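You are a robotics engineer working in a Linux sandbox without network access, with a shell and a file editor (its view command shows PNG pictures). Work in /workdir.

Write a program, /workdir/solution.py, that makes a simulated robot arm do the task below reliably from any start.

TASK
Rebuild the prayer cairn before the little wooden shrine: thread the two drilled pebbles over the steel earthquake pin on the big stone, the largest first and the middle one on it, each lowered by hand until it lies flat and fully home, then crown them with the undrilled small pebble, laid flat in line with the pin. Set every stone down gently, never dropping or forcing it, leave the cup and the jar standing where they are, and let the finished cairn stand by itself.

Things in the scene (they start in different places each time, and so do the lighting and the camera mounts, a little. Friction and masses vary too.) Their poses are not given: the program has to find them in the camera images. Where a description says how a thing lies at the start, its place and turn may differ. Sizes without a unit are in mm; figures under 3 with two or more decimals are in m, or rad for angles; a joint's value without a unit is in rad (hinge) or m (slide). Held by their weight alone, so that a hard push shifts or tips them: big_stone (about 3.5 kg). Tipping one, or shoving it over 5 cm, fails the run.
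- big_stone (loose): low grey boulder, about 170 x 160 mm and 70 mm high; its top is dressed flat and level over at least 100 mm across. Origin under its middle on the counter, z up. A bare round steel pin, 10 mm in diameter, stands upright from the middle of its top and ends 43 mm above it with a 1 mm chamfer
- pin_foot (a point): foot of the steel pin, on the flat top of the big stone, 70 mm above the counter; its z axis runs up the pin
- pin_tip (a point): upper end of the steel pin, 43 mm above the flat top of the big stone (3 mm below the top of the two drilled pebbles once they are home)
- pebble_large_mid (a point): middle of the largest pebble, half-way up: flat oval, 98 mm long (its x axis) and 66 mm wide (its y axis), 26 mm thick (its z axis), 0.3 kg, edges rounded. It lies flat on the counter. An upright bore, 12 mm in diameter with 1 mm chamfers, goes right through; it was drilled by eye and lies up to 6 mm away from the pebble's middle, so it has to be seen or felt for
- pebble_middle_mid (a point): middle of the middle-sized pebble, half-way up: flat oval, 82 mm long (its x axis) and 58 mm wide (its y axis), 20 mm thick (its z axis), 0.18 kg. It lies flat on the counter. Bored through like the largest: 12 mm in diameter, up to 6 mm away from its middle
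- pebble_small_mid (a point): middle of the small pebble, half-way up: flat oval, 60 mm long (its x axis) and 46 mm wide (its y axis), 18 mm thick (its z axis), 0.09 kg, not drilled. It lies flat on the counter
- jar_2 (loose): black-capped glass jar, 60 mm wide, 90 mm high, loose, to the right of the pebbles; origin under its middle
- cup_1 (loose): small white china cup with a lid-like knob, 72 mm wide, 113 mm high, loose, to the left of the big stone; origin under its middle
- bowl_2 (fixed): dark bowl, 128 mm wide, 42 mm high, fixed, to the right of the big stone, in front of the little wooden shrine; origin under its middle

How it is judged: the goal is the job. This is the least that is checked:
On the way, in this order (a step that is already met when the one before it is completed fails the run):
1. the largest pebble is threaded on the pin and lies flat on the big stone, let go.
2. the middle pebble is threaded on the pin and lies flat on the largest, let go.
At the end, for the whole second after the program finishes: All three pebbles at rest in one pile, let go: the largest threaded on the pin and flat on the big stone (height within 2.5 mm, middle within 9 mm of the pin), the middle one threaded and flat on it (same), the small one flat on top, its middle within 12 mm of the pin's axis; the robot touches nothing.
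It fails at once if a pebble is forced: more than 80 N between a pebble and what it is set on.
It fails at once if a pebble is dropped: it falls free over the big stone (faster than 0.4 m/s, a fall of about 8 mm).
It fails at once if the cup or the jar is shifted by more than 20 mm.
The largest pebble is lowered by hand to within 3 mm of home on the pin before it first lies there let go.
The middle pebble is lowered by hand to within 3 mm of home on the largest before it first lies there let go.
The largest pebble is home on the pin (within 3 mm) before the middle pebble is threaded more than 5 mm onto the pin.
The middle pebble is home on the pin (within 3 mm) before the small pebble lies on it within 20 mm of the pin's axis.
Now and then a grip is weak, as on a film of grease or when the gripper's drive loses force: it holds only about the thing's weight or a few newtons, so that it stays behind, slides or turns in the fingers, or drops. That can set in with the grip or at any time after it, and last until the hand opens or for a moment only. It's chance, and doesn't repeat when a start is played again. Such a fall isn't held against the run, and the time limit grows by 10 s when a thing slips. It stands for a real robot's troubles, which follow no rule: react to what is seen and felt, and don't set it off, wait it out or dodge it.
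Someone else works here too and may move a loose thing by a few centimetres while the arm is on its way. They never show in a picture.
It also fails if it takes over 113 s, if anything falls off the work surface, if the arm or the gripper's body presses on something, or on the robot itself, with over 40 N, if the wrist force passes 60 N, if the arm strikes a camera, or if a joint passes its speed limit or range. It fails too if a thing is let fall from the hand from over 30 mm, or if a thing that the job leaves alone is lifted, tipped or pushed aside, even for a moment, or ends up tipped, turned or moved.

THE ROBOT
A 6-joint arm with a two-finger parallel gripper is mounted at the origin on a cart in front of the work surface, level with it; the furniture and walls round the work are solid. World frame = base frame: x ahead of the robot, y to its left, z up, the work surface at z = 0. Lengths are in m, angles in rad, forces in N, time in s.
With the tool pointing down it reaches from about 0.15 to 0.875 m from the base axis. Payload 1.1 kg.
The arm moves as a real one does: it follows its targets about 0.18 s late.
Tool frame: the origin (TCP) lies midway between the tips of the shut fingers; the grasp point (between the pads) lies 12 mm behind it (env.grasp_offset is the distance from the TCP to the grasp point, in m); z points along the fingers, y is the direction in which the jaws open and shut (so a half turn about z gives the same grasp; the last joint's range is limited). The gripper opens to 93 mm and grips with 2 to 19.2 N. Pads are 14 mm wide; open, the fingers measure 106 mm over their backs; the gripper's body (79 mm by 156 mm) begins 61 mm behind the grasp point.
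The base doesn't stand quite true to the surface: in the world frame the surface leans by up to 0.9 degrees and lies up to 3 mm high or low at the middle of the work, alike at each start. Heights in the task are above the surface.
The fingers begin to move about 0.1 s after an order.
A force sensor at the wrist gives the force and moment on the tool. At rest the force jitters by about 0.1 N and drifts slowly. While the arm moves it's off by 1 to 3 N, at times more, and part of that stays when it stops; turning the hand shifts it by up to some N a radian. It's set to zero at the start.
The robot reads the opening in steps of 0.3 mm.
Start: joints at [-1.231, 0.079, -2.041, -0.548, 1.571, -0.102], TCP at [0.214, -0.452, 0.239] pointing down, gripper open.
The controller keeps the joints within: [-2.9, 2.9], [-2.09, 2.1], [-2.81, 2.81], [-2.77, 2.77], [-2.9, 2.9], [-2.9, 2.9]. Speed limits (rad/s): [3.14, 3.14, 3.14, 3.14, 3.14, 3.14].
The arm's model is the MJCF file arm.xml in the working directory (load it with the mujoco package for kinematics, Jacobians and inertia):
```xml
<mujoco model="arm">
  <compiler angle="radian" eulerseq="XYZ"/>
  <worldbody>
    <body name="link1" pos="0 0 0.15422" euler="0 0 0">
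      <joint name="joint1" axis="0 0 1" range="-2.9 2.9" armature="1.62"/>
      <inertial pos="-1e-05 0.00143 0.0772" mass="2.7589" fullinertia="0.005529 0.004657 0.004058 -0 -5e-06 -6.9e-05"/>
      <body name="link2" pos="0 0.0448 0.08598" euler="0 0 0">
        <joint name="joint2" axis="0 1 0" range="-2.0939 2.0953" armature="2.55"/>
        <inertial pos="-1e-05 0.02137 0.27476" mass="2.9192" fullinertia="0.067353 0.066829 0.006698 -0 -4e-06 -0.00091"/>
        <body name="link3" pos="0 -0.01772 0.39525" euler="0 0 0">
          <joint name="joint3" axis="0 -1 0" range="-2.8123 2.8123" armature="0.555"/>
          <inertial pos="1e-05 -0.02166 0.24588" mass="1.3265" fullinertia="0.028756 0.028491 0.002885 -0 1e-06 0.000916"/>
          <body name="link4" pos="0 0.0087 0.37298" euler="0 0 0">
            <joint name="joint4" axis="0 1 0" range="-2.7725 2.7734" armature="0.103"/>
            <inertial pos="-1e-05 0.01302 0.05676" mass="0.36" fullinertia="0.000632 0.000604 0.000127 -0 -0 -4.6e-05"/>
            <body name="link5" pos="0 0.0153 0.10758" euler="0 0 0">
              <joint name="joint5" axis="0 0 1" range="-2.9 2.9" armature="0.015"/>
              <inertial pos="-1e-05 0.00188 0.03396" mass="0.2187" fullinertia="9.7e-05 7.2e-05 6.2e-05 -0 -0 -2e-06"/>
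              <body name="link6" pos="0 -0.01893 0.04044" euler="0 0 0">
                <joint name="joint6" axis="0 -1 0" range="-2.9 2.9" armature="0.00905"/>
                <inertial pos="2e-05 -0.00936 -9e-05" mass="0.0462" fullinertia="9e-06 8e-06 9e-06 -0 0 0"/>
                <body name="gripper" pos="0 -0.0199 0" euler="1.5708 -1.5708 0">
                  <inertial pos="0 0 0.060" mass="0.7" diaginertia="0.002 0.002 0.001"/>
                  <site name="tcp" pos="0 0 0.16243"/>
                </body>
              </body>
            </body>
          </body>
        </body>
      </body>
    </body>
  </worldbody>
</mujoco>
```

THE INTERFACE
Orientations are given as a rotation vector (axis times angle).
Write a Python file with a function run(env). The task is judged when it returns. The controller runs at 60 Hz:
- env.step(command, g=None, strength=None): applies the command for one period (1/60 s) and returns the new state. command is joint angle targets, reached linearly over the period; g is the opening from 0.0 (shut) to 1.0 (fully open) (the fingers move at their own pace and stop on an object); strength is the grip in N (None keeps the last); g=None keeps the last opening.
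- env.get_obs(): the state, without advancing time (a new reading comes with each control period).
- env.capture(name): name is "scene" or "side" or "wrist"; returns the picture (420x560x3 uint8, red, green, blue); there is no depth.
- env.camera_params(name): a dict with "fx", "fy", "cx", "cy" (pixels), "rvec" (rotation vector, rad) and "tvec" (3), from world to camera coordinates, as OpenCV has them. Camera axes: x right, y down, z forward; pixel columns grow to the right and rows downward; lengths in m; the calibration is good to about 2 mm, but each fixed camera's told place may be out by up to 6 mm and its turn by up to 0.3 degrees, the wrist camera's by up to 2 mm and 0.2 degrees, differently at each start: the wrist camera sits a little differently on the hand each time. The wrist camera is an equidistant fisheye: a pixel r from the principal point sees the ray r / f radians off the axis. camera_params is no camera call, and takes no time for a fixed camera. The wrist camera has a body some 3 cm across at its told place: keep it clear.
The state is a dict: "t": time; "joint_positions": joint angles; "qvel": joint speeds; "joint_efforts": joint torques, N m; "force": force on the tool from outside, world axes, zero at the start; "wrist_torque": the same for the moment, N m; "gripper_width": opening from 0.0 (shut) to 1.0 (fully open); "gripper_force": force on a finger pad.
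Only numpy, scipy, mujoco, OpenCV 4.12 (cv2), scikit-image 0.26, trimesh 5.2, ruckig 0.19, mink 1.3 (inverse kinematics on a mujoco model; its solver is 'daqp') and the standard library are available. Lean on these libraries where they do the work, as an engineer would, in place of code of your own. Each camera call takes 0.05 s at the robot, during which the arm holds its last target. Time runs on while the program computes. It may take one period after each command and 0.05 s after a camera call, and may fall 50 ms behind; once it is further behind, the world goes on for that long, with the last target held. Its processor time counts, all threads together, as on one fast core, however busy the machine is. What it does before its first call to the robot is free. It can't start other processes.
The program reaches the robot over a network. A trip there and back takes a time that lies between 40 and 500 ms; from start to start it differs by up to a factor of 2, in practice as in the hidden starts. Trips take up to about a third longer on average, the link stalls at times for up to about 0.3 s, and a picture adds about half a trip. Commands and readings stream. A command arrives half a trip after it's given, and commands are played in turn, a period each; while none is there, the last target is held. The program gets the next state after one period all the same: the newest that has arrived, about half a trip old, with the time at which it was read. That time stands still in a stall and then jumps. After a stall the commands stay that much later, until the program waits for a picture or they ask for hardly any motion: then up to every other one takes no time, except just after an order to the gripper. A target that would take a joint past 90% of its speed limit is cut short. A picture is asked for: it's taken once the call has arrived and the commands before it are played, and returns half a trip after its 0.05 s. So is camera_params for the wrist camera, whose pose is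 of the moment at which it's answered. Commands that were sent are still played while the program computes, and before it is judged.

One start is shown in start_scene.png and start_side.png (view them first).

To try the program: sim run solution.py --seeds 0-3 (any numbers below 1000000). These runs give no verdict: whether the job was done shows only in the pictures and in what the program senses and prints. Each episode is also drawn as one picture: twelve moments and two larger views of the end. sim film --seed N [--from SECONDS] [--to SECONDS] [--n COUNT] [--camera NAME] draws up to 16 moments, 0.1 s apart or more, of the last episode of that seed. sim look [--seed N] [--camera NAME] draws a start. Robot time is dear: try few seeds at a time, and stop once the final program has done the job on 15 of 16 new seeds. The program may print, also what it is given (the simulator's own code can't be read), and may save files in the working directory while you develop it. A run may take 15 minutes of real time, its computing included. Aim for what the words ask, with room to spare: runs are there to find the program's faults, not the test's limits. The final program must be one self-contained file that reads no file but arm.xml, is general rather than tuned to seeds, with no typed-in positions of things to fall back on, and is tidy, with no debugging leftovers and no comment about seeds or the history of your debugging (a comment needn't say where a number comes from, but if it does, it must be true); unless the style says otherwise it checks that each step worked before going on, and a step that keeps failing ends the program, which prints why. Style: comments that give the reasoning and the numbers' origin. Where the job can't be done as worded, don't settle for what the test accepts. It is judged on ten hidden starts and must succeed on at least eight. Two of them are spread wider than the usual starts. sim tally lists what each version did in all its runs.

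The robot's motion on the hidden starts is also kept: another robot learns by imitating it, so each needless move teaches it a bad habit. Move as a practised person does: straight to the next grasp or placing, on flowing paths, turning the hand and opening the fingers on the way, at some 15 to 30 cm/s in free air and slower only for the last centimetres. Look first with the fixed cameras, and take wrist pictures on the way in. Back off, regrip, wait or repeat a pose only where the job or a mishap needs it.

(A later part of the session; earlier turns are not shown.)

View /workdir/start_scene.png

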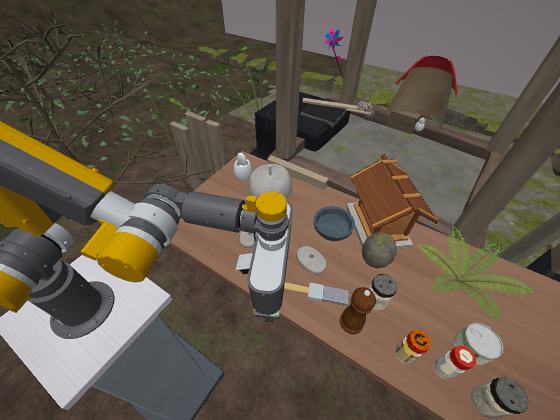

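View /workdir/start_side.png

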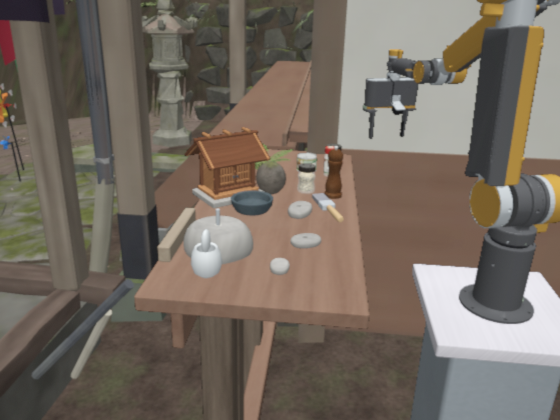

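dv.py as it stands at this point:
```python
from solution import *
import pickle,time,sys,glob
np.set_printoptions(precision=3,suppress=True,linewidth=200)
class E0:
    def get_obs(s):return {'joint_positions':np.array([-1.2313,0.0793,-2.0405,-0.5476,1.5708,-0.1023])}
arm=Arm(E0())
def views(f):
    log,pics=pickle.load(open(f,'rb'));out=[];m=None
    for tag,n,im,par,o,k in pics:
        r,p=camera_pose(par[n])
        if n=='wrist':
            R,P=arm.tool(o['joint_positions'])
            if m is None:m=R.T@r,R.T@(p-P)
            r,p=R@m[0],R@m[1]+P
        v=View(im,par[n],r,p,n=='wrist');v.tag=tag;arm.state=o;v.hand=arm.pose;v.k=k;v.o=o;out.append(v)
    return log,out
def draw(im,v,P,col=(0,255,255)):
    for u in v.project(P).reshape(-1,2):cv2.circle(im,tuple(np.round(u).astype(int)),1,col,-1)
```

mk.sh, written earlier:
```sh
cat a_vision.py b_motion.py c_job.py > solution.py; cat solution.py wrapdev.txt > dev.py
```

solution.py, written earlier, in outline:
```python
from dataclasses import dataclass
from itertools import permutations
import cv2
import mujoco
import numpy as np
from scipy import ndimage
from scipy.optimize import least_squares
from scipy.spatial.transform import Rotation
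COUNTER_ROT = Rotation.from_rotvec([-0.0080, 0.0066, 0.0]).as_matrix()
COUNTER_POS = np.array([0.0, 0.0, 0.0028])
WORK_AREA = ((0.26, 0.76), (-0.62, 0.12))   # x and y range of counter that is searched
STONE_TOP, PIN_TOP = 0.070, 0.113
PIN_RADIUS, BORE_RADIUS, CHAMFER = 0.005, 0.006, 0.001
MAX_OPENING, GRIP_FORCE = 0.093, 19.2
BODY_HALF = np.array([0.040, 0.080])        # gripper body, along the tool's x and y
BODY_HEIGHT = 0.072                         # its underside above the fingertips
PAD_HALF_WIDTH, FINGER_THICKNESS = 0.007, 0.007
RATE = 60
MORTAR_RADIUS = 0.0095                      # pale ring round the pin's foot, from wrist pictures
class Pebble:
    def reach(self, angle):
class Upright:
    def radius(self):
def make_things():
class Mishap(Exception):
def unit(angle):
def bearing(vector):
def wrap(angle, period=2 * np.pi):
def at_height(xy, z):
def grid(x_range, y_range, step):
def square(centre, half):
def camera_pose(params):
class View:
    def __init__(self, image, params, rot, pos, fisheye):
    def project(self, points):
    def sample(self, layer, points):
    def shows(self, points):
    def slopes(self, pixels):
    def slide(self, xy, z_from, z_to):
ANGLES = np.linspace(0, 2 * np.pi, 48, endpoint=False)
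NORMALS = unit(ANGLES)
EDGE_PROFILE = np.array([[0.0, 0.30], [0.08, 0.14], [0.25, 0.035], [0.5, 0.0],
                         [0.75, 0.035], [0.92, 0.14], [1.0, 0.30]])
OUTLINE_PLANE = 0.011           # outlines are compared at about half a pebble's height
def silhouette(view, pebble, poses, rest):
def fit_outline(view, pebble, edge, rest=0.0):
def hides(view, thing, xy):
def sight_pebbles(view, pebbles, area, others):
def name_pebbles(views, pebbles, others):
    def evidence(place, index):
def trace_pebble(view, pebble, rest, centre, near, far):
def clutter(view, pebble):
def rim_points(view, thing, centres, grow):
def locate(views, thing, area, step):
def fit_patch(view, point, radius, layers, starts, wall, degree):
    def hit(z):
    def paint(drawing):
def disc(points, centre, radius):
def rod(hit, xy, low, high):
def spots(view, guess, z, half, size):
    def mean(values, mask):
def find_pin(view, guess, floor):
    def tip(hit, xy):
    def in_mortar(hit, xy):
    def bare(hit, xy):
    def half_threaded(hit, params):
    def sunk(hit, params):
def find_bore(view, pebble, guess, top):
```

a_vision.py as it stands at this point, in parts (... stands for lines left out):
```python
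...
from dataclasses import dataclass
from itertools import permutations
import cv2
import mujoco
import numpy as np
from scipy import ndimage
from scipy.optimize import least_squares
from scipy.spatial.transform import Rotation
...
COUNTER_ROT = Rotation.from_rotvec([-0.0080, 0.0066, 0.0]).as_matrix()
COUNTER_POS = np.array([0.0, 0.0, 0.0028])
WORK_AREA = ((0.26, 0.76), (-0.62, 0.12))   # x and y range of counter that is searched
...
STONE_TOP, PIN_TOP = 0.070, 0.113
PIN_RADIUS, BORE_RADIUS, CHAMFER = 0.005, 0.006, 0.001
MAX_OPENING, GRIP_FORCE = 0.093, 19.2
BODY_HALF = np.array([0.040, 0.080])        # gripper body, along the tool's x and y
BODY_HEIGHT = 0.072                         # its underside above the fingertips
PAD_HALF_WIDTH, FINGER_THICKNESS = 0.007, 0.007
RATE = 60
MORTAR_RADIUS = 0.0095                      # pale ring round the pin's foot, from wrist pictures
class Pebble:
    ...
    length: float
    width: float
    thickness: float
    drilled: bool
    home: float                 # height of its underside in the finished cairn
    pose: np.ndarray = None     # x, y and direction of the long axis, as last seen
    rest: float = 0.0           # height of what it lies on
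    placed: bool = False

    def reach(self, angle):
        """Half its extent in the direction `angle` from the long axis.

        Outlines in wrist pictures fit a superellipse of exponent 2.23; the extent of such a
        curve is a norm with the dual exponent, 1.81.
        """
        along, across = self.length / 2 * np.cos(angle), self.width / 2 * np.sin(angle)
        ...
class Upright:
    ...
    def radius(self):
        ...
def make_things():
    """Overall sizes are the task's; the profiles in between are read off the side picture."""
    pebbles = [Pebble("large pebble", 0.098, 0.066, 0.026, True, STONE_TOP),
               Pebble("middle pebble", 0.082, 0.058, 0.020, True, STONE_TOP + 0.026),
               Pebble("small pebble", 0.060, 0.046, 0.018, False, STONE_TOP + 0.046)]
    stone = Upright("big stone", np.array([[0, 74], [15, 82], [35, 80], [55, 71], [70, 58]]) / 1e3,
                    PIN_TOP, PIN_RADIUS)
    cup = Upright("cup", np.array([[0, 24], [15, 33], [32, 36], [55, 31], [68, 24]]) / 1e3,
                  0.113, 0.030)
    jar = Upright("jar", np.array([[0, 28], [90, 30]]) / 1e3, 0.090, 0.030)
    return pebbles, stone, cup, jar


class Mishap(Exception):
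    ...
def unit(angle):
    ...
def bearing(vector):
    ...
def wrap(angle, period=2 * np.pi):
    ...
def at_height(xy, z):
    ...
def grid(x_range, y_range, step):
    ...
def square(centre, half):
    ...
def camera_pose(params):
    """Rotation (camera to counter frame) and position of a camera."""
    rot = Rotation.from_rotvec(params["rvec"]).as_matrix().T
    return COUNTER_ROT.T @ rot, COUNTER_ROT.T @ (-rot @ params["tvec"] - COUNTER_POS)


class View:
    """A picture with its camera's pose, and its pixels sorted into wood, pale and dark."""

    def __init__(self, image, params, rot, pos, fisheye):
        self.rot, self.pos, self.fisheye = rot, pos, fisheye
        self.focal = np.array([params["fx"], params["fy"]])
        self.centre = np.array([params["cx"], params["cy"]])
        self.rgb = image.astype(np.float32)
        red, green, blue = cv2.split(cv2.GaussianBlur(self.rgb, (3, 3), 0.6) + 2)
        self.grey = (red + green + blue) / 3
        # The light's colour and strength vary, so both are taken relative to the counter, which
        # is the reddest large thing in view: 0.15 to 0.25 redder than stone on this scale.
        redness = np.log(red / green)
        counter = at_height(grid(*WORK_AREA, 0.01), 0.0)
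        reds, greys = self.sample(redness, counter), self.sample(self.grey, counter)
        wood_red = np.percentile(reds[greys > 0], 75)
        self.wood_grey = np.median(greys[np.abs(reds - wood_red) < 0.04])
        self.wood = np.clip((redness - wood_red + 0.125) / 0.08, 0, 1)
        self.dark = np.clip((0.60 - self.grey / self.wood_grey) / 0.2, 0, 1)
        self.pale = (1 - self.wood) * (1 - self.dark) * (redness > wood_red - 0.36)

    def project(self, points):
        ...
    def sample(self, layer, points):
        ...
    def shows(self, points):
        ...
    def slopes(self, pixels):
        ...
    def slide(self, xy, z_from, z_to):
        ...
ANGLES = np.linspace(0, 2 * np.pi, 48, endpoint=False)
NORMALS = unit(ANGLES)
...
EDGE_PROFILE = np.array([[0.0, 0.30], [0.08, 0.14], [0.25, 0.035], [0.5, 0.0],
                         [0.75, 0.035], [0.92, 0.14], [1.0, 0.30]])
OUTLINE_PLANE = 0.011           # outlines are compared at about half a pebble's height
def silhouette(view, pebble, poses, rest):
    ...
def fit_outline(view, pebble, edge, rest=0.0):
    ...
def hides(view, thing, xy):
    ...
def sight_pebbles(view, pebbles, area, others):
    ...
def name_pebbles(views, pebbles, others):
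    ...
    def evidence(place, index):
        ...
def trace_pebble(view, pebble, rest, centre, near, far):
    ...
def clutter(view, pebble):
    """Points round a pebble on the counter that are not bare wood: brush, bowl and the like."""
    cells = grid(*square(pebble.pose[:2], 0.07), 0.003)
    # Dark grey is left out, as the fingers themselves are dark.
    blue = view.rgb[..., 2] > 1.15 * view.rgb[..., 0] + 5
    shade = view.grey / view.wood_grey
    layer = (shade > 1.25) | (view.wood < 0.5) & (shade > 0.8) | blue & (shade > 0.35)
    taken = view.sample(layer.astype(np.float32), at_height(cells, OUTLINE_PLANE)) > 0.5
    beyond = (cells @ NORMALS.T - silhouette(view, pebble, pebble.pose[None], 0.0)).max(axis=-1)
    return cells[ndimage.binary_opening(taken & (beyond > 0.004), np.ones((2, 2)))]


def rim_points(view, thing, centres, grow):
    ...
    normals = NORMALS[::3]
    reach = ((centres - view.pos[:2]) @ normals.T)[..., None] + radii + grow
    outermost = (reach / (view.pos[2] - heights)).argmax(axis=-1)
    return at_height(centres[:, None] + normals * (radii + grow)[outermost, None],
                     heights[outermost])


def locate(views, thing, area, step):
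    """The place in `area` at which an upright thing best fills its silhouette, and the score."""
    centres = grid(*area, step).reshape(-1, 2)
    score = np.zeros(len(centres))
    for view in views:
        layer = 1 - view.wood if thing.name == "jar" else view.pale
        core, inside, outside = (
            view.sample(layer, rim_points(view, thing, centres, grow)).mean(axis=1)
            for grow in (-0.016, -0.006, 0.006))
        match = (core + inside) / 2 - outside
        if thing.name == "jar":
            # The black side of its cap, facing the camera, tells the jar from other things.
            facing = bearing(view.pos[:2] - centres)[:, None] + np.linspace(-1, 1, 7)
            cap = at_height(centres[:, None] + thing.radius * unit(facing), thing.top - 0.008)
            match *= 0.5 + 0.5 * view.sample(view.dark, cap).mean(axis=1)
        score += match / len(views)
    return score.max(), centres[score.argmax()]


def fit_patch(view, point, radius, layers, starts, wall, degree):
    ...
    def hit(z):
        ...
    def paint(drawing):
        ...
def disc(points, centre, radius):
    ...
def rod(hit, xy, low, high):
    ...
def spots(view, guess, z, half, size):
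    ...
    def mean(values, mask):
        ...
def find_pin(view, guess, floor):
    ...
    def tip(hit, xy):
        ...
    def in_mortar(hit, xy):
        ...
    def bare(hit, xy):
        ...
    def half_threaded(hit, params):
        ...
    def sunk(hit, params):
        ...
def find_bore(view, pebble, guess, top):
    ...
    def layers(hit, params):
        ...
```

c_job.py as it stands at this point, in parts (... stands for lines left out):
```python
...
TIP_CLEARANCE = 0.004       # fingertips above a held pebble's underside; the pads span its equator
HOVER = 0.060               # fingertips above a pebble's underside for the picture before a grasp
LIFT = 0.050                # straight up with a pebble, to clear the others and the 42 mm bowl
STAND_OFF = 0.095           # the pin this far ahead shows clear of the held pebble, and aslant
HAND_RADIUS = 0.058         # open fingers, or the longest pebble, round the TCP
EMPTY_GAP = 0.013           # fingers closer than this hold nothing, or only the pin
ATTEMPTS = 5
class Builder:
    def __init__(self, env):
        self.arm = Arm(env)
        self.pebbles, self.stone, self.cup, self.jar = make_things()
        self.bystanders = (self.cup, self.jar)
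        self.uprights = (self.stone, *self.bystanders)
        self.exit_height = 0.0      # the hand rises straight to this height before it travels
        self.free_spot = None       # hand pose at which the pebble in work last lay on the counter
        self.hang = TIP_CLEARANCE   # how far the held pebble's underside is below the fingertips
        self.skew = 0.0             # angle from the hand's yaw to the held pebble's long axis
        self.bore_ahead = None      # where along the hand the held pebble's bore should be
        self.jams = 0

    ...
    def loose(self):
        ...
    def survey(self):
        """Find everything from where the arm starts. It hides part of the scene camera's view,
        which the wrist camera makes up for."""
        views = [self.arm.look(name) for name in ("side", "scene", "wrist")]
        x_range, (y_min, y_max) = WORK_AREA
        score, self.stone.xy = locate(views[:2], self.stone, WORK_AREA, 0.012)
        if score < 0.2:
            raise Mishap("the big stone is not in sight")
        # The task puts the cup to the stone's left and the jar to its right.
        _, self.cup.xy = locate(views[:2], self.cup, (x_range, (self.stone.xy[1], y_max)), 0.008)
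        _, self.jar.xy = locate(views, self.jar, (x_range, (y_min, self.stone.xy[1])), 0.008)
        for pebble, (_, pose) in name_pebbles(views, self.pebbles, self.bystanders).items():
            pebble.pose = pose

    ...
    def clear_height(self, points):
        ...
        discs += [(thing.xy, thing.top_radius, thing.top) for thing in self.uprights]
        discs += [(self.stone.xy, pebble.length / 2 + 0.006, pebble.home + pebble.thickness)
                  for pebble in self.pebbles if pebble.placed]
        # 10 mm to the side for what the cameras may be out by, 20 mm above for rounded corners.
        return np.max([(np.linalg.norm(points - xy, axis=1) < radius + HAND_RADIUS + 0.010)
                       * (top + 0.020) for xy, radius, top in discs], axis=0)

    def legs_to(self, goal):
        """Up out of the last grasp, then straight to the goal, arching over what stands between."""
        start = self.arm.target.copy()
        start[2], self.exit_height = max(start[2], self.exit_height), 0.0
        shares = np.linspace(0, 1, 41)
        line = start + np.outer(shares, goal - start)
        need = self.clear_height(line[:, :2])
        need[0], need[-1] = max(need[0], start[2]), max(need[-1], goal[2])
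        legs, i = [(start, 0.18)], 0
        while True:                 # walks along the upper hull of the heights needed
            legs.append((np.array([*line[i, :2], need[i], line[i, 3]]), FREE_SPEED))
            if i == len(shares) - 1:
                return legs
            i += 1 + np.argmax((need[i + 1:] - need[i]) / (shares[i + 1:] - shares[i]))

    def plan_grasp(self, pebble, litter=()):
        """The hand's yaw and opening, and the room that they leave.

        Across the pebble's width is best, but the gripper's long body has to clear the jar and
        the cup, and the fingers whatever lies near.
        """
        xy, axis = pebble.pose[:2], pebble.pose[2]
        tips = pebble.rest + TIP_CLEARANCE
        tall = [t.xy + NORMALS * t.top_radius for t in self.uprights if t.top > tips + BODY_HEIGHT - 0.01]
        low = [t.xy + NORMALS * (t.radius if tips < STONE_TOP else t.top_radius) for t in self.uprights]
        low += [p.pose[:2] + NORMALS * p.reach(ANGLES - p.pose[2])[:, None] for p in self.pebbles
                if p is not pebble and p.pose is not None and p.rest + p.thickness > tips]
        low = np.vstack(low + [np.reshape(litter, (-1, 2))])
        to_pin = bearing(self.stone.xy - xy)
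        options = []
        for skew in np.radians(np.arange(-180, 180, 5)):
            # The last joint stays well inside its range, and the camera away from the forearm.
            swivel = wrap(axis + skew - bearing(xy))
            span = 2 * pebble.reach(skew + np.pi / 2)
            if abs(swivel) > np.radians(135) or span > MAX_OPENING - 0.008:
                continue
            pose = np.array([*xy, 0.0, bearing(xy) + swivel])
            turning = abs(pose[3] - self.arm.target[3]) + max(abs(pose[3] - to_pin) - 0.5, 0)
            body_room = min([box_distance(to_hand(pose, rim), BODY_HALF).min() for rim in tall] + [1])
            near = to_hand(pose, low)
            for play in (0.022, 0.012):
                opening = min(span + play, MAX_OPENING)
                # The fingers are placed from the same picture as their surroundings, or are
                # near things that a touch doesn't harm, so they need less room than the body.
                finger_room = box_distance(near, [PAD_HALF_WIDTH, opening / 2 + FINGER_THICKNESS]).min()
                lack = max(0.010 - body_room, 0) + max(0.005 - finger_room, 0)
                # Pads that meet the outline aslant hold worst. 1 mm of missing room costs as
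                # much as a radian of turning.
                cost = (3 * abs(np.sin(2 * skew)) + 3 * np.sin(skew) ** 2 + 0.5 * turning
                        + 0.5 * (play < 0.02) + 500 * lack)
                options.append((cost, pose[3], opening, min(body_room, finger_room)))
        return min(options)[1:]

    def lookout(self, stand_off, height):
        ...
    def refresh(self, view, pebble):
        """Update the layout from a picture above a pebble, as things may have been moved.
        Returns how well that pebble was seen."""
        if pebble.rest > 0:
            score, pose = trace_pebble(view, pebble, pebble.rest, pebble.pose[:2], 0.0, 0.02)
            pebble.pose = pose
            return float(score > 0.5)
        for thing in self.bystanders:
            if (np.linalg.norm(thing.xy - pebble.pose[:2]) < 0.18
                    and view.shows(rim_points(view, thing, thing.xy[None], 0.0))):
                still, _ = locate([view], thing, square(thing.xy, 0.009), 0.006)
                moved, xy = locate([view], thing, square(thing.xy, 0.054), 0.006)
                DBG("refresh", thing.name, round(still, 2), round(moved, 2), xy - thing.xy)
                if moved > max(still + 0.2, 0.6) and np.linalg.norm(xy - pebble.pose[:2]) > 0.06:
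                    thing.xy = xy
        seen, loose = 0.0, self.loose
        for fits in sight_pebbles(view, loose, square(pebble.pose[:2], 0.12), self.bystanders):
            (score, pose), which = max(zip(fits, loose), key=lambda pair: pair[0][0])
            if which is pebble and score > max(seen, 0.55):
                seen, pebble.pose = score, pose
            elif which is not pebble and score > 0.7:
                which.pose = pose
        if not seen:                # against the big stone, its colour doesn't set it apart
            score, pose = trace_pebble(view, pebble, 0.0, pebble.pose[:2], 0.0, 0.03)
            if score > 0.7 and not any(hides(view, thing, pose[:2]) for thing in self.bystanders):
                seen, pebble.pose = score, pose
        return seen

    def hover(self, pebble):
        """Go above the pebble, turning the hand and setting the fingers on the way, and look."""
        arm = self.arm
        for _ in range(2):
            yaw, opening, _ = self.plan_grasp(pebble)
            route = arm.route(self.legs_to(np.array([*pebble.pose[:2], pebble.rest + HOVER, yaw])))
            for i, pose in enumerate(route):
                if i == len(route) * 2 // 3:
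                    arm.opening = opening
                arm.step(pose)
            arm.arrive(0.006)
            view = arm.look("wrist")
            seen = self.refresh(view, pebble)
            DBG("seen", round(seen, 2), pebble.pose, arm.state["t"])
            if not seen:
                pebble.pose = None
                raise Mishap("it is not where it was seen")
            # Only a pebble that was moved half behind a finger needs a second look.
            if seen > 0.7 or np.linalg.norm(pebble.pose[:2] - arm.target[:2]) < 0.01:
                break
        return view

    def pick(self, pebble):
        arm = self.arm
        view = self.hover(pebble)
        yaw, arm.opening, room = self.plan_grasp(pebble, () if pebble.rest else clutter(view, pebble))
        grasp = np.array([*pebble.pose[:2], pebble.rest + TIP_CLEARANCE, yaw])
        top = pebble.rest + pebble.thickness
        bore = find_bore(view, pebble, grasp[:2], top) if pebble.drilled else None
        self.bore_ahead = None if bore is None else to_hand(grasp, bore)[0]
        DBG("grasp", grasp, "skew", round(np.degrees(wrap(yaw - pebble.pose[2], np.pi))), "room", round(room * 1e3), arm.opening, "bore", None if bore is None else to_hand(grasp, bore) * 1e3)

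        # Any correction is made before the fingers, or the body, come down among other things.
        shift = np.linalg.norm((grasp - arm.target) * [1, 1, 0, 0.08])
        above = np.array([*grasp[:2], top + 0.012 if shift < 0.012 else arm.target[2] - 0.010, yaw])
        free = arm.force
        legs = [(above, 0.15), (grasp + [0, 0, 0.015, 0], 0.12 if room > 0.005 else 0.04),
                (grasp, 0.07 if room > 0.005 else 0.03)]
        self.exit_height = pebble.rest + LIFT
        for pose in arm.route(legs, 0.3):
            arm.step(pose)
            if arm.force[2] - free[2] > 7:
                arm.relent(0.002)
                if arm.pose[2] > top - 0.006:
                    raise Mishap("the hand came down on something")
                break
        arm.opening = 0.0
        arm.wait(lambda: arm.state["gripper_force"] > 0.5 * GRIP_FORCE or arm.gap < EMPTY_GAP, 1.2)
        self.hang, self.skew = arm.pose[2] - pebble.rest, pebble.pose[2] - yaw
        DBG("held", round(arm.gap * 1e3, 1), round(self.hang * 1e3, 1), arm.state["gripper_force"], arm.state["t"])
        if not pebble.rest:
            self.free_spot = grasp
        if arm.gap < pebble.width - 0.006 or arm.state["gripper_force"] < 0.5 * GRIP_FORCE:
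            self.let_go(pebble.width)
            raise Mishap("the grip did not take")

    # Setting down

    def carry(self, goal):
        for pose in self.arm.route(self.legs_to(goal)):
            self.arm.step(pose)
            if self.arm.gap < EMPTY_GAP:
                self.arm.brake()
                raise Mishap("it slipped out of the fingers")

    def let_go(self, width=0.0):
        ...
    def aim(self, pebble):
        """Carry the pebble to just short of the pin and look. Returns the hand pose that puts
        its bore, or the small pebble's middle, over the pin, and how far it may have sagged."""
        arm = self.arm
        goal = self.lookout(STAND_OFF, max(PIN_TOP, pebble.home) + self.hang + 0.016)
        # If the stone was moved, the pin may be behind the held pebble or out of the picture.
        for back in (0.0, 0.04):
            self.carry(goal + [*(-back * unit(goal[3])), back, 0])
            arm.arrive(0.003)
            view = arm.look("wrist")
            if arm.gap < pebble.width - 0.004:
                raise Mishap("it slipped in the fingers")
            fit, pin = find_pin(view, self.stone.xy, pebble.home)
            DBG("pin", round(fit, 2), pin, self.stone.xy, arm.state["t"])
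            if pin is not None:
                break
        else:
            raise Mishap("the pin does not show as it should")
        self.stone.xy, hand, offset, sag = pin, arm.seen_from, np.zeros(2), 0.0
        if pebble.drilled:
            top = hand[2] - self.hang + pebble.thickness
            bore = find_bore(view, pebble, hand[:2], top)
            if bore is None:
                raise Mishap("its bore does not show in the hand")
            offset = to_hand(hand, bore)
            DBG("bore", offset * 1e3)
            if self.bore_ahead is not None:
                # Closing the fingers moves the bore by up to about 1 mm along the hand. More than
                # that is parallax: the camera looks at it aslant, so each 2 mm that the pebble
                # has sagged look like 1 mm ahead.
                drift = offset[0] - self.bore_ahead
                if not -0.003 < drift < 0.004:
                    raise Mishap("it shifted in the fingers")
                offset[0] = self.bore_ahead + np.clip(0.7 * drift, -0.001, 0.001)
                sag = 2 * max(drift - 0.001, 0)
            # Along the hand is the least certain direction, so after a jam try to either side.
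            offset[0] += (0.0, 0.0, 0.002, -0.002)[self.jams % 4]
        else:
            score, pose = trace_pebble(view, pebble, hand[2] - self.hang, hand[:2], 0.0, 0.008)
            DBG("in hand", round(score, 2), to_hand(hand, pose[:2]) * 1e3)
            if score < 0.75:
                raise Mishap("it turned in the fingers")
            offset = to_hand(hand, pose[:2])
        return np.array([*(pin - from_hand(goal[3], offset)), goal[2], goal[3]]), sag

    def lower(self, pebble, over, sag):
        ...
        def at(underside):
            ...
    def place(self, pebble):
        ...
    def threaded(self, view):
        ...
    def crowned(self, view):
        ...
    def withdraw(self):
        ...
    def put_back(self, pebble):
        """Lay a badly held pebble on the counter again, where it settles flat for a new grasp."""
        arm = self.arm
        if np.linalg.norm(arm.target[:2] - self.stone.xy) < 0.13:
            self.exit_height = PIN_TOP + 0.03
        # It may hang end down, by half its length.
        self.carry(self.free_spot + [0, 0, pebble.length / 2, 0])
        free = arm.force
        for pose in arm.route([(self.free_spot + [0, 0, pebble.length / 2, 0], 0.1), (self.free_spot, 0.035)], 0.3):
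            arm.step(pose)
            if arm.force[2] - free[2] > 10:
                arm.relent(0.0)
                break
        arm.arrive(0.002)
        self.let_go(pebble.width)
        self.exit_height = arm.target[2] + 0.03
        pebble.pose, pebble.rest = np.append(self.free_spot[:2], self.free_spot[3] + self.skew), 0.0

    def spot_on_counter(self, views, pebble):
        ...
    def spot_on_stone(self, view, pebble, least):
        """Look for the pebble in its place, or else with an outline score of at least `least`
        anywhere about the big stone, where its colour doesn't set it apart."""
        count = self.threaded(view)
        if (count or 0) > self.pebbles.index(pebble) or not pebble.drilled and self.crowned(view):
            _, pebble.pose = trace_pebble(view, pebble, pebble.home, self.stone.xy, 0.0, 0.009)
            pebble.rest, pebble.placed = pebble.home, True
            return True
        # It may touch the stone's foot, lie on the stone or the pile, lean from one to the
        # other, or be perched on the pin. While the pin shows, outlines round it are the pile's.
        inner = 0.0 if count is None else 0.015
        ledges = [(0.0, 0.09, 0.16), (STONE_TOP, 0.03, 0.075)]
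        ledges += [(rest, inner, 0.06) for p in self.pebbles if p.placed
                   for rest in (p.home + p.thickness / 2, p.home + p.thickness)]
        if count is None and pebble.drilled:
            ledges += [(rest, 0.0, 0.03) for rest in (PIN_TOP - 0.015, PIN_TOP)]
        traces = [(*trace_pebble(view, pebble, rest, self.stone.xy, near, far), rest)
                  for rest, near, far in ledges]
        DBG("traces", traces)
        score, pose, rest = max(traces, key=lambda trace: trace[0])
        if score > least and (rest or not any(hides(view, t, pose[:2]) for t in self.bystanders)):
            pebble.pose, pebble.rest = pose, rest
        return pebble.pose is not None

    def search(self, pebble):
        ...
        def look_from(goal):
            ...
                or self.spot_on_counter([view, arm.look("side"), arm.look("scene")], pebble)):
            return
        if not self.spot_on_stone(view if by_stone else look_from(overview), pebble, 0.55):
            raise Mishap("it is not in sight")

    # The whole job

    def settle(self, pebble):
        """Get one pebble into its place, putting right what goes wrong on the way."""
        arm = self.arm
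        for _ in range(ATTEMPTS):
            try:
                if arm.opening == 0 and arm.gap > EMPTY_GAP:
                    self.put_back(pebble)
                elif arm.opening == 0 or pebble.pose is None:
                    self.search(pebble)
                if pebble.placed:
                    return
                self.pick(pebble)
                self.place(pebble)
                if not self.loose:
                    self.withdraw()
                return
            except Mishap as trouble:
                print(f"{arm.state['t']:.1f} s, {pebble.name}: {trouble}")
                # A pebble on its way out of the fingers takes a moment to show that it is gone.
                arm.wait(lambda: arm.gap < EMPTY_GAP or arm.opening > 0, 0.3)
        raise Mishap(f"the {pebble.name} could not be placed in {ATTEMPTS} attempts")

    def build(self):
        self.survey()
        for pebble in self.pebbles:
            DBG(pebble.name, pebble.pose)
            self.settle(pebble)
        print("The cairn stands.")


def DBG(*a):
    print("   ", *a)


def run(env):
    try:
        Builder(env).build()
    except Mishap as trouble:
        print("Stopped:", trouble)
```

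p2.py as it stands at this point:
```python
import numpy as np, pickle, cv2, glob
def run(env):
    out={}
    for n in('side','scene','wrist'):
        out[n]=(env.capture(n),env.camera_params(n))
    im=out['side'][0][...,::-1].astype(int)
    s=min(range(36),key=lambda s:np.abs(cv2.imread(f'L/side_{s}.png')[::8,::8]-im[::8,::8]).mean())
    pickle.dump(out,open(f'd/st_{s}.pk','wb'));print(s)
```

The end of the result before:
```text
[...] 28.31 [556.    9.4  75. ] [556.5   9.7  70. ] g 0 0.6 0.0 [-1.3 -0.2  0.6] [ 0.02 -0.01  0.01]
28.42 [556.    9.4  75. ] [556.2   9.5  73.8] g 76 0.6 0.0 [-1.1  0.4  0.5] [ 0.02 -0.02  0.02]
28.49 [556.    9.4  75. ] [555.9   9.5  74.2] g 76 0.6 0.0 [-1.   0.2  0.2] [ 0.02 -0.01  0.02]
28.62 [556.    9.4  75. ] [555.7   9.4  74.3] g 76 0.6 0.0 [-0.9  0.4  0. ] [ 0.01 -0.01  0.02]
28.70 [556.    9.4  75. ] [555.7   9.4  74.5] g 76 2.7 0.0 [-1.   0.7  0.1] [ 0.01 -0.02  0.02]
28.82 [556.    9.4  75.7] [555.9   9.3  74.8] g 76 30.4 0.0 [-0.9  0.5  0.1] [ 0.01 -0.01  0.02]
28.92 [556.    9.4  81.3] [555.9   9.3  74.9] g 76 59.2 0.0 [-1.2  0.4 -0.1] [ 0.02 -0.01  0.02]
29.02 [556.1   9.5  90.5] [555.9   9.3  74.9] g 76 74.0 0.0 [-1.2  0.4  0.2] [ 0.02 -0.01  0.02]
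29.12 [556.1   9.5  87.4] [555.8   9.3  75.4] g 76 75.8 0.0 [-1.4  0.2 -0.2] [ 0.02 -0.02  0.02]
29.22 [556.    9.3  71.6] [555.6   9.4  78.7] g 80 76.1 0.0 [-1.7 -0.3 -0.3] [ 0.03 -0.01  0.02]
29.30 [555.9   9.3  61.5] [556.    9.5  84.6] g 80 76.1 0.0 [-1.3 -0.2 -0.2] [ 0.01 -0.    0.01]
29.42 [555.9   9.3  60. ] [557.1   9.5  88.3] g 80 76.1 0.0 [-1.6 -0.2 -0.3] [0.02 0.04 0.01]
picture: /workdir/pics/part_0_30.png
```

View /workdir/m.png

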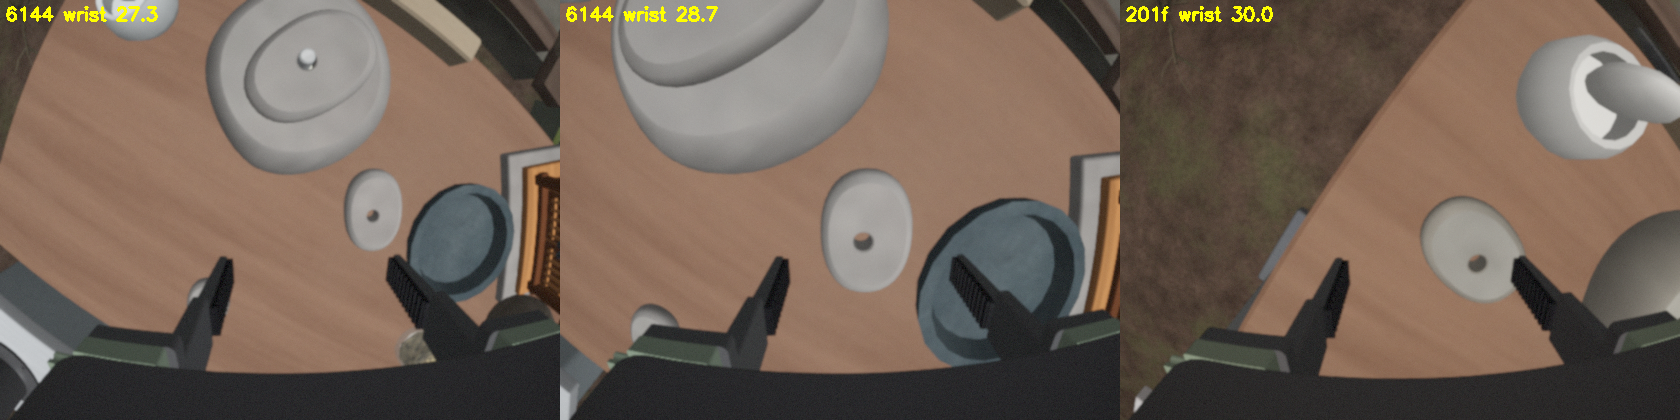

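```bash
cd /workdir; python - <<'E'
s=open('a_vision.py').read()
s=s.replace('''    return pebbles, stone, cup, jar
''','''    bowl = Upright("bowl", np.array([[0, 46], [20, 58], [42, 64]]) / 1e3, 0.042, 0.064)
    return pebbles, stone, cup, jar, bowl
''')
s=s.replace('''        layer = 1 - view.wood if thing.name == "jar" else view.pale
''','''        layer = {"jar": 1 - view.wood, "bowl": view.blue}.get(thing.name, view.pale)
''')
s=s.replace("sorted into wood, pale and dark","sorted by colour")
s=s.replace('''        self.pale = (1 - self.wood) * (1 - self.dark) * (redness > wood_red - 0.36)
''','''        self.blue = (redness < wood_red - 0.34).astype(np.float32)
        self.pale = (1 - self.wood) * (1 - self.dark) * (1 - self.blue)
''')
s=s.replace('''    """Points round a pebble on the counter that are not bare wood: brush, bowl and the like."""''','''    """Points round a pebble at which something light lies on the counter, such as the brush."""''')
s=s.replace('''    blue = view.rgb[..., 2] > 1.15 * view.rgb[..., 0] + 5
''','').replace(" | blue & (shade > 0.35)","")
open('a_vision.py','w').write(s)
s=open('c_job.py').read()
s=s.replace("self.cup, self.jar = make_things()","self.cup, self.jar, self.bowl = make_things()").replace("(self.stone, *self.bystanders)","(self.stone, self.bowl, *self.bystanders)")
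s=s.replace("the jar to its right.","the jar and the bowl to its right.")
s=s.replace('''        _, self.jar.xy = locate(views, self.jar, (x_range, (y_min, self.stone.xy[1])), 0.008)
''','''        for thing in (self.jar, self.bowl):
            _, thing.xy = locate(views, thing, (x_range, (y_min, self.stone.xy[1])), 0.008)
''')
s=s.replace("_, self.cup.xy = locate(views[:2], self.cup, (x_range, (self.stone.xy[1], y_max)), 0.008)","_, self.cup.xy = locate(views[:2], self.cup, (x_range, (self.stone.xy[1], y_max)), 0.008)")
s=s.replace("def legs_to(self, goal):","def legs_to(self, goal, droop=0.0):").replace('''arching over what stands between."""''','''arching over what stands between.
        `droop` is extra room for a pebble that hangs out of the fingers."""''')
s=s.replace("        need = self.clear_height(line[:, :2])\n","        need = self.clear_height(line[:, :2]) + droop\n")
s=s.replace("def carry(self, goal):\n        for pose in self.arm.route(self.legs_to(goal)):","def carry(self, goal, droop=0.0):\n        for pose in self.arm.route(self.legs_to(goal, droop)):")
a=s.index("        if np.linalg.norm(arm.target[:2] - self.stone.xy) < 0.13:\n            self.exit_height = PIN_TOP + 0.03");b=s.index("            arm.step(pose)\n            if arm.force[2] - free[2] > 10")
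s=s[:a]+'''        # Held across its middle it may hang end down by half its length; by its end, further.
        droop = pebble.length * (0.4 if arm.gap > pebble.width - 0.004 else 0.8)
        self.carry(self.free_spot + [0, 0, droop + 0.010, 0], droop)
        free = arm.force
        for pose in arm.route([(self.free_spot + [0, 0, droop, 0], 0.1), (self.free_spot, 0.04)], 0.3):
'''+s[b:]
s=s.replace('''        legs = [(above, 0.15), (grasp + [0, 0, 0.015, 0], 0.12 if room > 0.005 else 0.04),
                (grasp, 0.07 if room > 0.005 else 0.03)]
''','''        if room > 0.006 and not wary:
            legs = [(above, 0.15), (grasp + [0, 0, 0.015, 0], 0.12), (grasp, 0.07)]
        else:                       # slow enough to stop at a touch
            legs = [(above, 0.06), (grasp, 0.045)]
''').replace("def pick(self, pebble):\n","def pick(self, pebble, wary):\n        \"\"\"Grasp the pebble; `wary` after a mishap, when it may lie anywhere and anyhow.\"\"\"\n").replace("self.pick(pebble)","self.pick(pebble, wary=attempt > 0)").replace("for _ in range(ATTEMPTS)","for attempt in range(ATTEMPTS)")
s=s.replace('''        low = [t.xy + NORMALS * (t.radius if tips < STONE_TOP else t.top_radius) for t in self.uprights]
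''','''        # Known only from afar, the upright things get 4 mm extra.
        low = [t.xy + NORMALS * ((t.radius + 0.004) if tips < t.slices[-1, 0] else t.top_radius)
               for t in self.uprights if t.top > tips]
''')
s=s.replace('''                # The fingers are placed from the same picture as their surroundings, or are
                # near things that a touch doesn't harm, so they need less room than the body.
''','')
open('c_job.py','w').write(s)
E
sh mk.sh; cat > t4.py <<'E'
from dv import *
def V(im,c,n):return View(im,c,*camera_pose(c),n=='wrist')
class A:
    target=np.array([.2137,-.4518,.238,-1.13])
    def look(s,n):return V(*d[n],n)
import solution as S;S.DBG=lambda*a:0
for s in (0,1,3,4,8,9,10,11,12,15,19,23,26,28):
    d=pickle.load(open(f'd/st_{s}.pk','rb'));b=Builder(E0());b.arm=A();t=time.time();b.survey();t=time.time()-t;o=[]
    for p in b.pebbles:
        y,op,r=b.plan_grasp(p);o.append('%4.0f %3.0f'%(np.degrees(wrap(y-p.pose[2],np.pi)),r*1e3));p.placed=True;p.pose=None;b.arm.target=np.array([.63,-.2,.1,0])
    print(s,b.stone.xy,b.cup.xy,b.jar.xy,b.bowl.xy,o,round(t,2))
E
OMP_NUM_THREADS=1 python t4.py
```

```text
0 [ 0.644 -0.212] [0.604 0.004] [ 0.46  -0.484] [ 0.596 -0.428] ['   0  50', '   0  34', '   0 110'] 0.71
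1 [ 0.632 -0.164] [ 0.636 -0.036] [ 0.476 -0.468] [ 0.604 -0.428] ['   0  65', '   0  95', '   0 142'] 0.52
3 [ 0.62  -0.224] [ 0.652 -0.056] [ 0.484 -0.452] [ 0.604 -0.428] ['   0  43', '   0  42', '   0  60'] 0.42
4 [ 0.644 -0.188] [ 0.644 -0.012] [ 0.396 -0.356] [ 0.604 -0.428] ['   0  46', '  20  10', '  -0  49'] 0.58
8 [ 0.632 -0.164] [ 0.62  -0.036] [ 0.46 -0.46] [ 0.604 -0.428] ['   0  57', '   0 110', '   0  57'] 0.53
9 [ 0.644 -0.212] [ 0.684 -0.012] [ 0.476 -0.5  ] [ 0.588 -0.42 ] ['   0 135', '   0  57', '  90  13'] 0.45
10 [ 0.632 -0.188] [0.692 0.012] [ 0.444 -0.444] [ 0.604 -0.428] ['   0  61', '   0  69', '   0  19'] 0.59
11 [ 0.632 -0.2  ] [ 0.588 -0.056] [ 0.468 -0.444] [ 0.596 -0.428] ['   0  27', '   0  19', '  -0  50'] 0.47
12 [ 0.632 -0.164] [ 0.66  -0.004] [ 0.476 -0.46 ] [ 0.596 -0.42 ] ['   0  63', '   0  69', '   0  65'] 0.49
15 [ 0.632 -0.164] [0.684 0.028] [ 0.46  -0.476] [ 0.588 -0.428] ['   0  58', '  15   9', '  -0  11'] 0.71
19 [ 0.62  -0.164] [0.676 0.012] [ 0.468 -0.484] [ 0.596 -0.42 ] ['   0  48', ' -15  12', '   0  78'] 0.52
23 [ 0.632 -0.188] [ 0.604 -0.044] [ 0.452 -0.436] [ 0.604 -0.42 ] ['   0  49', '  20   9', '   0 129'] 0.45
26 [ 0.632 -0.212] [0.684 0.02 ] [ 0.444 -0.436] [ 0.596 -0.42 ] ['   0  10', ' -90  40', '   0 114'] 0.45
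28 [ 0.632 -0.164] [0.652 0.004] [ 0.468 -0.484] [ 0.612 -0.42 ] ['  -0  89', '   0   6', '  -0  51'] 0.47
```

```bash
cd /workdir; python - <<'E'
s=open('a_vision.py').read()
s=s.replace('''def locate(views, thing, area, step):
    """The place in `area` at which an upright thing best fills its silhouette, and the score."""
    centres = grid(*area, step).reshape(-1, 2)
''','''def locate(views, thing, area, step=0.010):
    """The score and the place in `area` at which an upright thing best fills its silhouette."""
    centres = grid(*area, step).reshape(-1, 2)
''').replace('''    return score.max(), centres[score.argmax()]
''','''    best = centres[score.argmax()]
    if step > 0.003:
        return locate(views, thing, square(best, 0.0081), 0.002)
    return score.max(), best
''')
s=s.replace("    placed: bool = False\n","    placed: bool = False\n    mishaps: int = 0\n")
open('a_vision.py','w').write(s)
s=open('c_job.py').read()
s=s.replace("WORK_AREA, 0.012)","WORK_AREA)").replace("y_max)), 0.008)","y_max)))").replace("self.stone.xy[1])), 0.008)","self.stone.xy[1])))")
a=s.index("                still, _ = locate");b=s.index("        seen, loose = 0.0")
s=s[:a]+'''                still, here = locate([view], thing, square(thing.xy, 0.0081), 0.002)
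                moved, there = locate([view], thing, square(thing.xy, 0.051))
                DBG("refresh", thing.name, round(still, 2), round(moved, 2), here - thing.xy, there - thing.xy)
                if moved > max(still + 0.2, 0.6) and np.linalg.norm(there - pebble.pose[:2]) > 0.06:
                    thing.xy = there
                elif still > 0.7:
                    thing.xy = here
'''+s[b:]
s=s.replace('''        else:
            raise Mishap("the pin does not show as it should")''','''        else:
            count = self.threaded(view)
            for missing in self.pebbles[count:] if count is not None else ():
                if missing.placed:
                    missing.placed, missing.pose = False, None
            raise Mishap("the pin does not show as it should")''')
a=s.index("    def settle(");b=s.index("def DBG")
s=s[:a]+'''    def build(self):
        """Place the pebbles in order, putting right what goes wrong on the way."""
        arm = self.arm
        self.survey()
        pebble = self.pebbles[0]
        while self.loose:
            try:
                if arm.opening == 0 and arm.gap > EMPTY_GAP:    # a mishap left it in the hand
                    self.put_back(pebble)
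                elif arm.opening == 0:
                    pebble.pose = None
                pebble = self.loose[0]
                DBG(pebble.name, pebble.pose)
                if pebble.pose is None:
                    self.search(pebble)
                if not pebble.placed:
                    self.pick(pebble)
                    self.place(pebble)
                    if not self.loose:
                        self.withdraw()
            except Mishap as trouble:
                print(f"{arm.state['t']:.1f} s, {pebble.name}: {trouble}")
                pebble.mishaps += 1
                # A pebble on its way out of the fingers takes a moment to show that it is gone.
                arm.wait(lambda: arm.gap < EMPTY_GAP or arm.opening > 0, 0.3)
                if pebble.mishaps == ATTEMPTS:
                    raise Mishap(f"{ATTEMPTS} attempts with the {pebble.name} have failed") from None
        print("The cairn stands.")


'''+s[b:]
s=s.replace('''def pick(self, pebble, wary):
        """Grasp the pebble; `wary` after a mishap, when it may lie anywhere and anyhow."""
''','def pick(self, pebble):\n').replace("and not wary:","and not pebble.mishaps:").replace("        else:                       # slow enough to stop at a touch","        else:       # in a tight spot, or wherever it has fallen: slow enough to stop at a touch")
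s=s.replace("        arm = self.arm\n        pebble.pose = None\n        if arm.gap <","        arm = self.arm\n        if arm.gap <")
open('c_job.py','w').write(s)
E
sh mk.sh; OMP_NUM_THREADS=1 python t4.py; cat dev.py > devo.py; cat >> devo.py <<'E'

_aim = Builder.aim
_done = set()
def aim(s, p):
    over, sag = _aim(s, p)
    if p.name not in _done and p.name[0] != "m":
        _done.add(p.name); print("  INJECT offset")
        if p.name[0] == "l": over[:2] += unit(over[3] + np.pi / 2) * .046
        else: over[:2] += unit(s.pebbles[1].pose[2]) * .02
    return over, sag
Builder.aim = aim
E
sim run devo.py --seeds 31,32 | grep -v "  bore"
```

```text
0 [ 0.64  -0.212] [0.608 0.006] [ 0.458 -0.484] [ 0.602 -0.422] ['   0  50', '   0  38', '   0 109'] 0.7
1 [ 0.636 -0.16 ] [ 0.64  -0.036] [ 0.476 -0.468] [ 0.6  -0.43] ['   0  69', '   0  93', '   0 146'] 0.5
3 [ 0.622 -0.224] [ 0.65 -0.06] [ 0.482 -0.456] [ 0.602 -0.424] ['   0  47', '   0  42', '   0  56'] 0.43
4 [ 0.644 -0.192] [ 0.64 -0.01] [ 0.396 -0.356] [ 0.592 -0.422] ['   0  46', '  20  10', '  -0  49'] 0.54
8 [ 0.636 -0.16 ] [ 0.622 -0.04 ] [ 0.464 -0.462] [ 0.612 -0.432] ['   0  61', '   0 113', '   0  59'] 0.41
9 [ 0.646 -0.208] [ 0.68  -0.014] [ 0.474 -0.496] [ 0.588 -0.424] ['   0 131', '   0  57', '  90  14'] 0.36
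10 [ 0.636 -0.19 ] [0.692 0.008] [ 0.444 -0.444] [ 0.604 -0.426] ['   0  60', '   0  69', '   0  23'] 0.45
11 [ 0.628 -0.198] [ 0.592 -0.056] [ 0.472 -0.448] [ 0.596 -0.426] ['   0  27', '   0  22', '  -0  56'] 0.44
12 [ 0.628 -0.162] [ 0.658 -0.01 ] [ 0.474 -0.462] [ 0.594 -0.422] ['   0  63', '   0  69', '   0  62'] 0.43
15 [ 0.638 -0.168] [0.682 0.03 ] [ 0.46  -0.472] [ 0.586 -0.428] ['   0  62', ' -90  40', '  -0  10'] 0.65
19 [ 0.626 -0.156] [0.676 0.012] [ 0.464 -0.482] [ 0.598 -0.422] ['   0  49', ' -20  12', '   0  81'] 0.45
23 [ 0.642 -0.18 ] [ 0.602 -0.048] [ 0.454 -0.436] [ 0.602 -0.42 ] ['   0  51', '  20  13', '   0 130'] 0.39
26 [ 0.63  -0.216] [0.682 0.022] [ 0.446 -0.438] [ 0.596 -0.424] ['   0   6', ' -90  42', '   0 117'] 0.39
28 [ 0.64  -0.158] [0.652 0.006] [ 0.47 -0.48] [ 0.61  -0.424] ['  -0  89', '   0   8', '  -0  58'] 0.42
seed 31: ran (64.33 s, 1.27 s of it while the program computed)
  peaks (forces smoothed over 0.04 s; joint_speed as a share of its limit): {'wrist_N': 29.33, 'joint_speed': 0.57}; upsets: ['pebble_large was moved 18 mm at 2.2 s']
  printed:
        large pebble [ 0.3635 -0.2451  1.6755]
        seen 0.96 [ 0.3603 -0.227   1.6755] 3.2667
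        grasp [ 0.3603 -0.227   0.004  -1.4661] skew 0 room 26 0.088 bore [-2.4987  3.1832]
        held 65.2 4.5 19.20884178718552 4.5917
        pin 0.92 [ 0.6469 -0.2364] [ 0.6459 -0.2361] 6.7167
      INJECT offset
        seat 0.0 [1.8336 5.8991 3.3138] [0.6021 1.0703 0.     0.    ] 10.2
        middle pebble [ 0.4614 -0.1832  2.618 ]
        seen 0.98 [ 0.461  -0.1835  2.618 ] 12.7167
        grasp [ 0.461  -0.1835  0.004  -0.5236] skew 0 room 94 0.07999999999999999 bore [ 3.0106 -2.7768]
        held 57.1 4.4 19.259995428146794 13.975
        pin 0.0 None [ 0.6469 -0.2364] 15.7917
        pin 0.0 None [ 0.6469 -0.2364] 17.05
        levels [(np.float64(0.9305021112320948), array([ 0.6434, -0.2416])), (0.0, None), (0.0, None)]
    17.1 s, middle pebble: the pin does not show as it should
        large pebble None
        search {'middle pebble': (np.float64(0.9702794900621831), array([ 0.4611, -0.1843,  2.618 ])), 'small pebble': (np.float64(0.7527201189714668), array([0.4944, 0.0091, 1.9373]))}
        search {'large pebble': (np.float64(0.3963914771648373), array([ 0.5584, -0.1165,  1.0734])), 'middle pebble': (np.float64(0.9702794900621831), array([ 0.4611, -0.1843,  2.618 ])), 'small pebble': (np.float64(0.9692125087961466), array([ 0.4942, -0.0025,  1.9111]))}
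        levels [(np.float64(0.9244552277686027), array([ 0.643 , -0.2413])), (0.0, None), (0.0, None)]
        traces [(np.float32(0.43897596), array([ 0.746 , -0.1443,  1.8326]), 0.0), (np.float32(0.7207394), array([ 0.668 , -0.2023,  2.7489]), 0.07)]
        seen 1.0 [ 0.668  -0.2023  2.618 ] 25.225
        grasp [ 0.668  -0.2023  0.074  -0.1745] skew 20 room 6 0.093 bore [0.2241 4.3316]
        held 69.7 4.3 18.57880838746496 27.1333
        pin 0.9 [ 0.6414 -0.2401] [ 0.643  -0.2413] 29.3333
        seat 1.2 [ 1.9598 -0.7036  4.185 ] [ 0.1737 -0.0363  0.      0.    ] 32.5083
        middle pebble [ 0.4611 -0.1843  2.618 ]
        seen 0.98 [ 0.4608 -0.1843  2.618 ] 34.8667
        grasp [ 0.4608 -0.1843  0.004  -0.5236] skew 0 room 91 0.07999999999999999 bore [ 2.9844 -2.87  ]
        held 57.1 4.2 19.203127304208465 36.7417
        pin 0.97 [ 0.6433 -0.2409] [ 0.6414 -0.2401] 38.5583
        seat -0.1 [-0.8716  0.4622  3.192 ] [0. 0. 0. 0.] 41.3917
        small pebble [ 0.4942 -0.0025  1.9111]
        seen 0.97 [0.4919 0.0079 1.9373] 44.0083
        grasp [ 0.4919  0.0079  0.004  -1.2043] skew 0 room 61 0.06799999999999998 bore None
        held 44.8 4.5 19.365428709425032 45.225
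        pin 0.98 [ 0.6421 -0.2406] [ 0.6433 -0.2409] 47.3417
        in hand 1.0 [-1.2923 -0.5743]
      INJECT offset
        seat -0.0 [-1.452   0.3295  3.0001] [0. 0. 0. 0.] 49.3083
        crowned? 0.53 [ 0.6501 -0.2426  2.0944] [ 0.6421 -0.2406]
    50.8 s, small pebble: it does not lie on top of the cairn
        small pebble None
        search {}
        levels [(0.0, None), (0.0, None), (0.0, None)]
        crowned? 0.52 [ 0.6351 -0.2356  0.7854] [ 0.6421 -0.2406]
        traces [(np.float32(0.50846344), array([ 0.8011, -0.2476,  2.618 ]), 0.0), (np.float32(0.56080335), array([ 0.6121, -0.2366,  1.309 ]), 0.07), (np.float32(0.81879777), array([ 0.6221, -0.2426,  1.9635]), 0.083), (np.float32(0.999666), array([ 0.6231, -0.2386,  1.8326]), 0.096), (np.float32(0.97944134), array([ 0.6241, -0.2356,  1.8326]), 0.106), (np.float32(0.8962206), array([ 0.6231, -0.2316,  1.9635]), 0.116)]
        seen 1.0 [ 0.6211 -0.2206  1.8326] 53.825
        grasp [ 0.6211 -0.2206  0.1    -1.3963] skew -5 room -5 0.06832077225739074 bore None
    55.4 s, small pebble: the hand came down on something
        small pebble [ 0.6211 -0.2206  1.8326]
        seen 1.0 [ 0.6221 -0.2206  1.8326] 56.5333
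        grasp [ 0.6221 -0.2206  0.1    -1.3963] skew -5 room -5 0.06832077225739074 bore None
    57.9 s, small pebble: the hand came down on something
        small pebble [ 0.6221 -0.2206  1.8326]
        seen 1.0 [ 0.6231 -0.2186  1.7017] 58.9917
        grasp [ 0.6231 -0.2186  0.1    -1.4399] skew 0 room -6 0.06799999999999998 bore None
    60.4 s, small pebble: the hand came down on something
        small pebble [ 0.6231 -0.2186  1.7017]
        seen 1.0 [ 0.6221 -0.2196  1.7017] 61.4917
        grasp [ 0.6221 -0.2196  0.1    -1.4399] skew 0 room -6 0.06799999999999998 bore None
    62.8 s, small pebble: the hand came down on something
    Stopped: 5 attempts with the small pebble have failed
    saved d/r_3f41.pk
seed 32: stopped at 42.97 s: the program stopped with an error, or used up its computing time (42.97 s, 0.4 s of it while the program computed)
  peaks (forces smoothed over 0.04 s; joint_speed as a share of its limit): {'wrist_N': 15.58, 'joint_speed': 0.66}
  printed:
    Traceback (most recent call last):
      File "/workdir/devo.py", line 1113, in run
        _run(HOOK(r) if "HOOK" in globals() else r)
        ~~~~^^^^^^^^^^^^^^^^^^^^^^^^^^^^^^^^^^^^^^^
      File "/workdir/devo.py", line 1093, in run
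        Builder(env).build()
        ~~~~~~~~~~~~~~~~~~^^
      File "/workdir/devo.py", line 1073, in build
        self.pick(pebble)
        ~~~~~~~~~^^^^^^^^
      File "/workdir/devo.py", line 806, in pick
        view = self.hover(pebble)
      File "/workdir/devo.py", line 786, in hover
        yaw, opening, _ = self.plan_grasp(pebble)
                          ~~~~~~~~~~~~~~~^^^^^^^^
      File "/workdir/devo.py", line 732, in plan_grasp
        finger_room = box_distance(near, [PAD_HALF_WIDTH, opening / 2 + FINGER_THICKNESS]).min()
    ValueError: zero-size array to reduction operation minimum which has no identity
        large pebble [ 0.4702 -0.1063  1.2566]
        seen 0.93 [ 0.468  -0.1058  1.2305] 3.8667
        grasp [ 0.468  -0.1058  0.004  -1.9111] skew 0 room 45 0.088 bore [-2.8133  3.1512]
        held 65.5 4.4 13.203779960422253 5.0667
        pin 0.94 [ 0.6279 -0.1917] [ 0.6299 -0.1901] 7.2
      INJECT offset
        seat 36.7 [-1.6699  2.8586  9.8413] [-0.0029  0.0044  0.      0.    ] 9.3667
    9.4 s, large pebble: it caught on the pin
        large pebble [ 0.468  -0.1058  1.2305]
        seen 0.95 [ 0.4689 -0.1063  1.2305] 14.4
        grasp [ 0.4689 -0.1063  0.004  -1.9111] skew 0 room 43 0.088 bore [-2.806   3.1613]
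        held 65.2 4.2 19.258335695194546 16.2167
        pin 0.93 [ 0.6251 -0.1917] [ 0.6279 -0.1917] 18.1083
        seat -0.0 [-1.5394  1.2981  3.153 ] [0. 0. 0. 0.] 21.675
        middle pebble [ 0.3956 -0.3289  1.1257]
        seen 0.97 [ 0.39   -0.3302  1.0996] 24.9333
        grasp [ 0.39   -0.3302  0.004   1.0996] skew 0 room 62 0.07999999999999999 bore [-2.4876  2.9868]
        held 57.1 4.5 19.204987717384938 26.175
        pin 0.97 [ 0.6248 -0.1913] [ 0.6251 -0.1917] 28.35
        seat -0.1 [-2.1383  0.7208  3.3893] [0. 0. 0. 0.] 31.3083
        small pebble [0.4351 0.0165 2.2515]
        seen 0.97 [0.4331 0.016  2.2515] 34.4
        grasp [ 0.4331  0.016   0.004  -0.8901] skew 0 room 119 0.06799999999999998 bore None
        held 44.8 4.4 19.36706285431228 35.65
        pin 0.92 [ 0.6251 -0.1913] [ 0.6248 -0.1913] 37.7417
        in hand 0.99 [-1.4065 -0.1475]
      INJECT offset
        seat -0.1 [-1.4722  0.3383  3.3921] [0. 0. 0. 0.] 39.7667
        crowned? 0.37 [ 0.6301 -0.1963  1.5708] [ 0.6251 -0.1913]
    41.4 s, small pebble: it does not lie on top of the cairn
        small pebble None
        search {}
        levels [(0.0, None), (0.0, None), (0.0, None)]
        crowned? 0.46 [ 0.6241 -0.1953  2.0944] [ 0.6251 -0.1913]
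        traces [(np.float32(0.49479833), array([ 0.6551, -0.0353,  3.0107]), 0.0), (np.float32(0.45601043), array([ 0.5751, -0.1933,  1.8326]), 0.07), (np.float32(0.59871745), array([ 0.6421, -0.1763,  2.7489]), 0.083), (np.float32(0.64727277), array([ 0.6411, -0.1763,  2.618 ]), 0.096), (np.float32(0.80795926), array([ 0.6411, -0.1793,  2.3562]), 0.106), (np.float32(0.8995814), array([ 0.6391, -0.1763,  2.2253]), 0.116)]
    saved d/r_1198.pk
seed 31 drawn, picture: /workdir/pics/film_37_31.png
seed 32 drawn, picture: /workdir/pics/film_37_32.png
2 run
```

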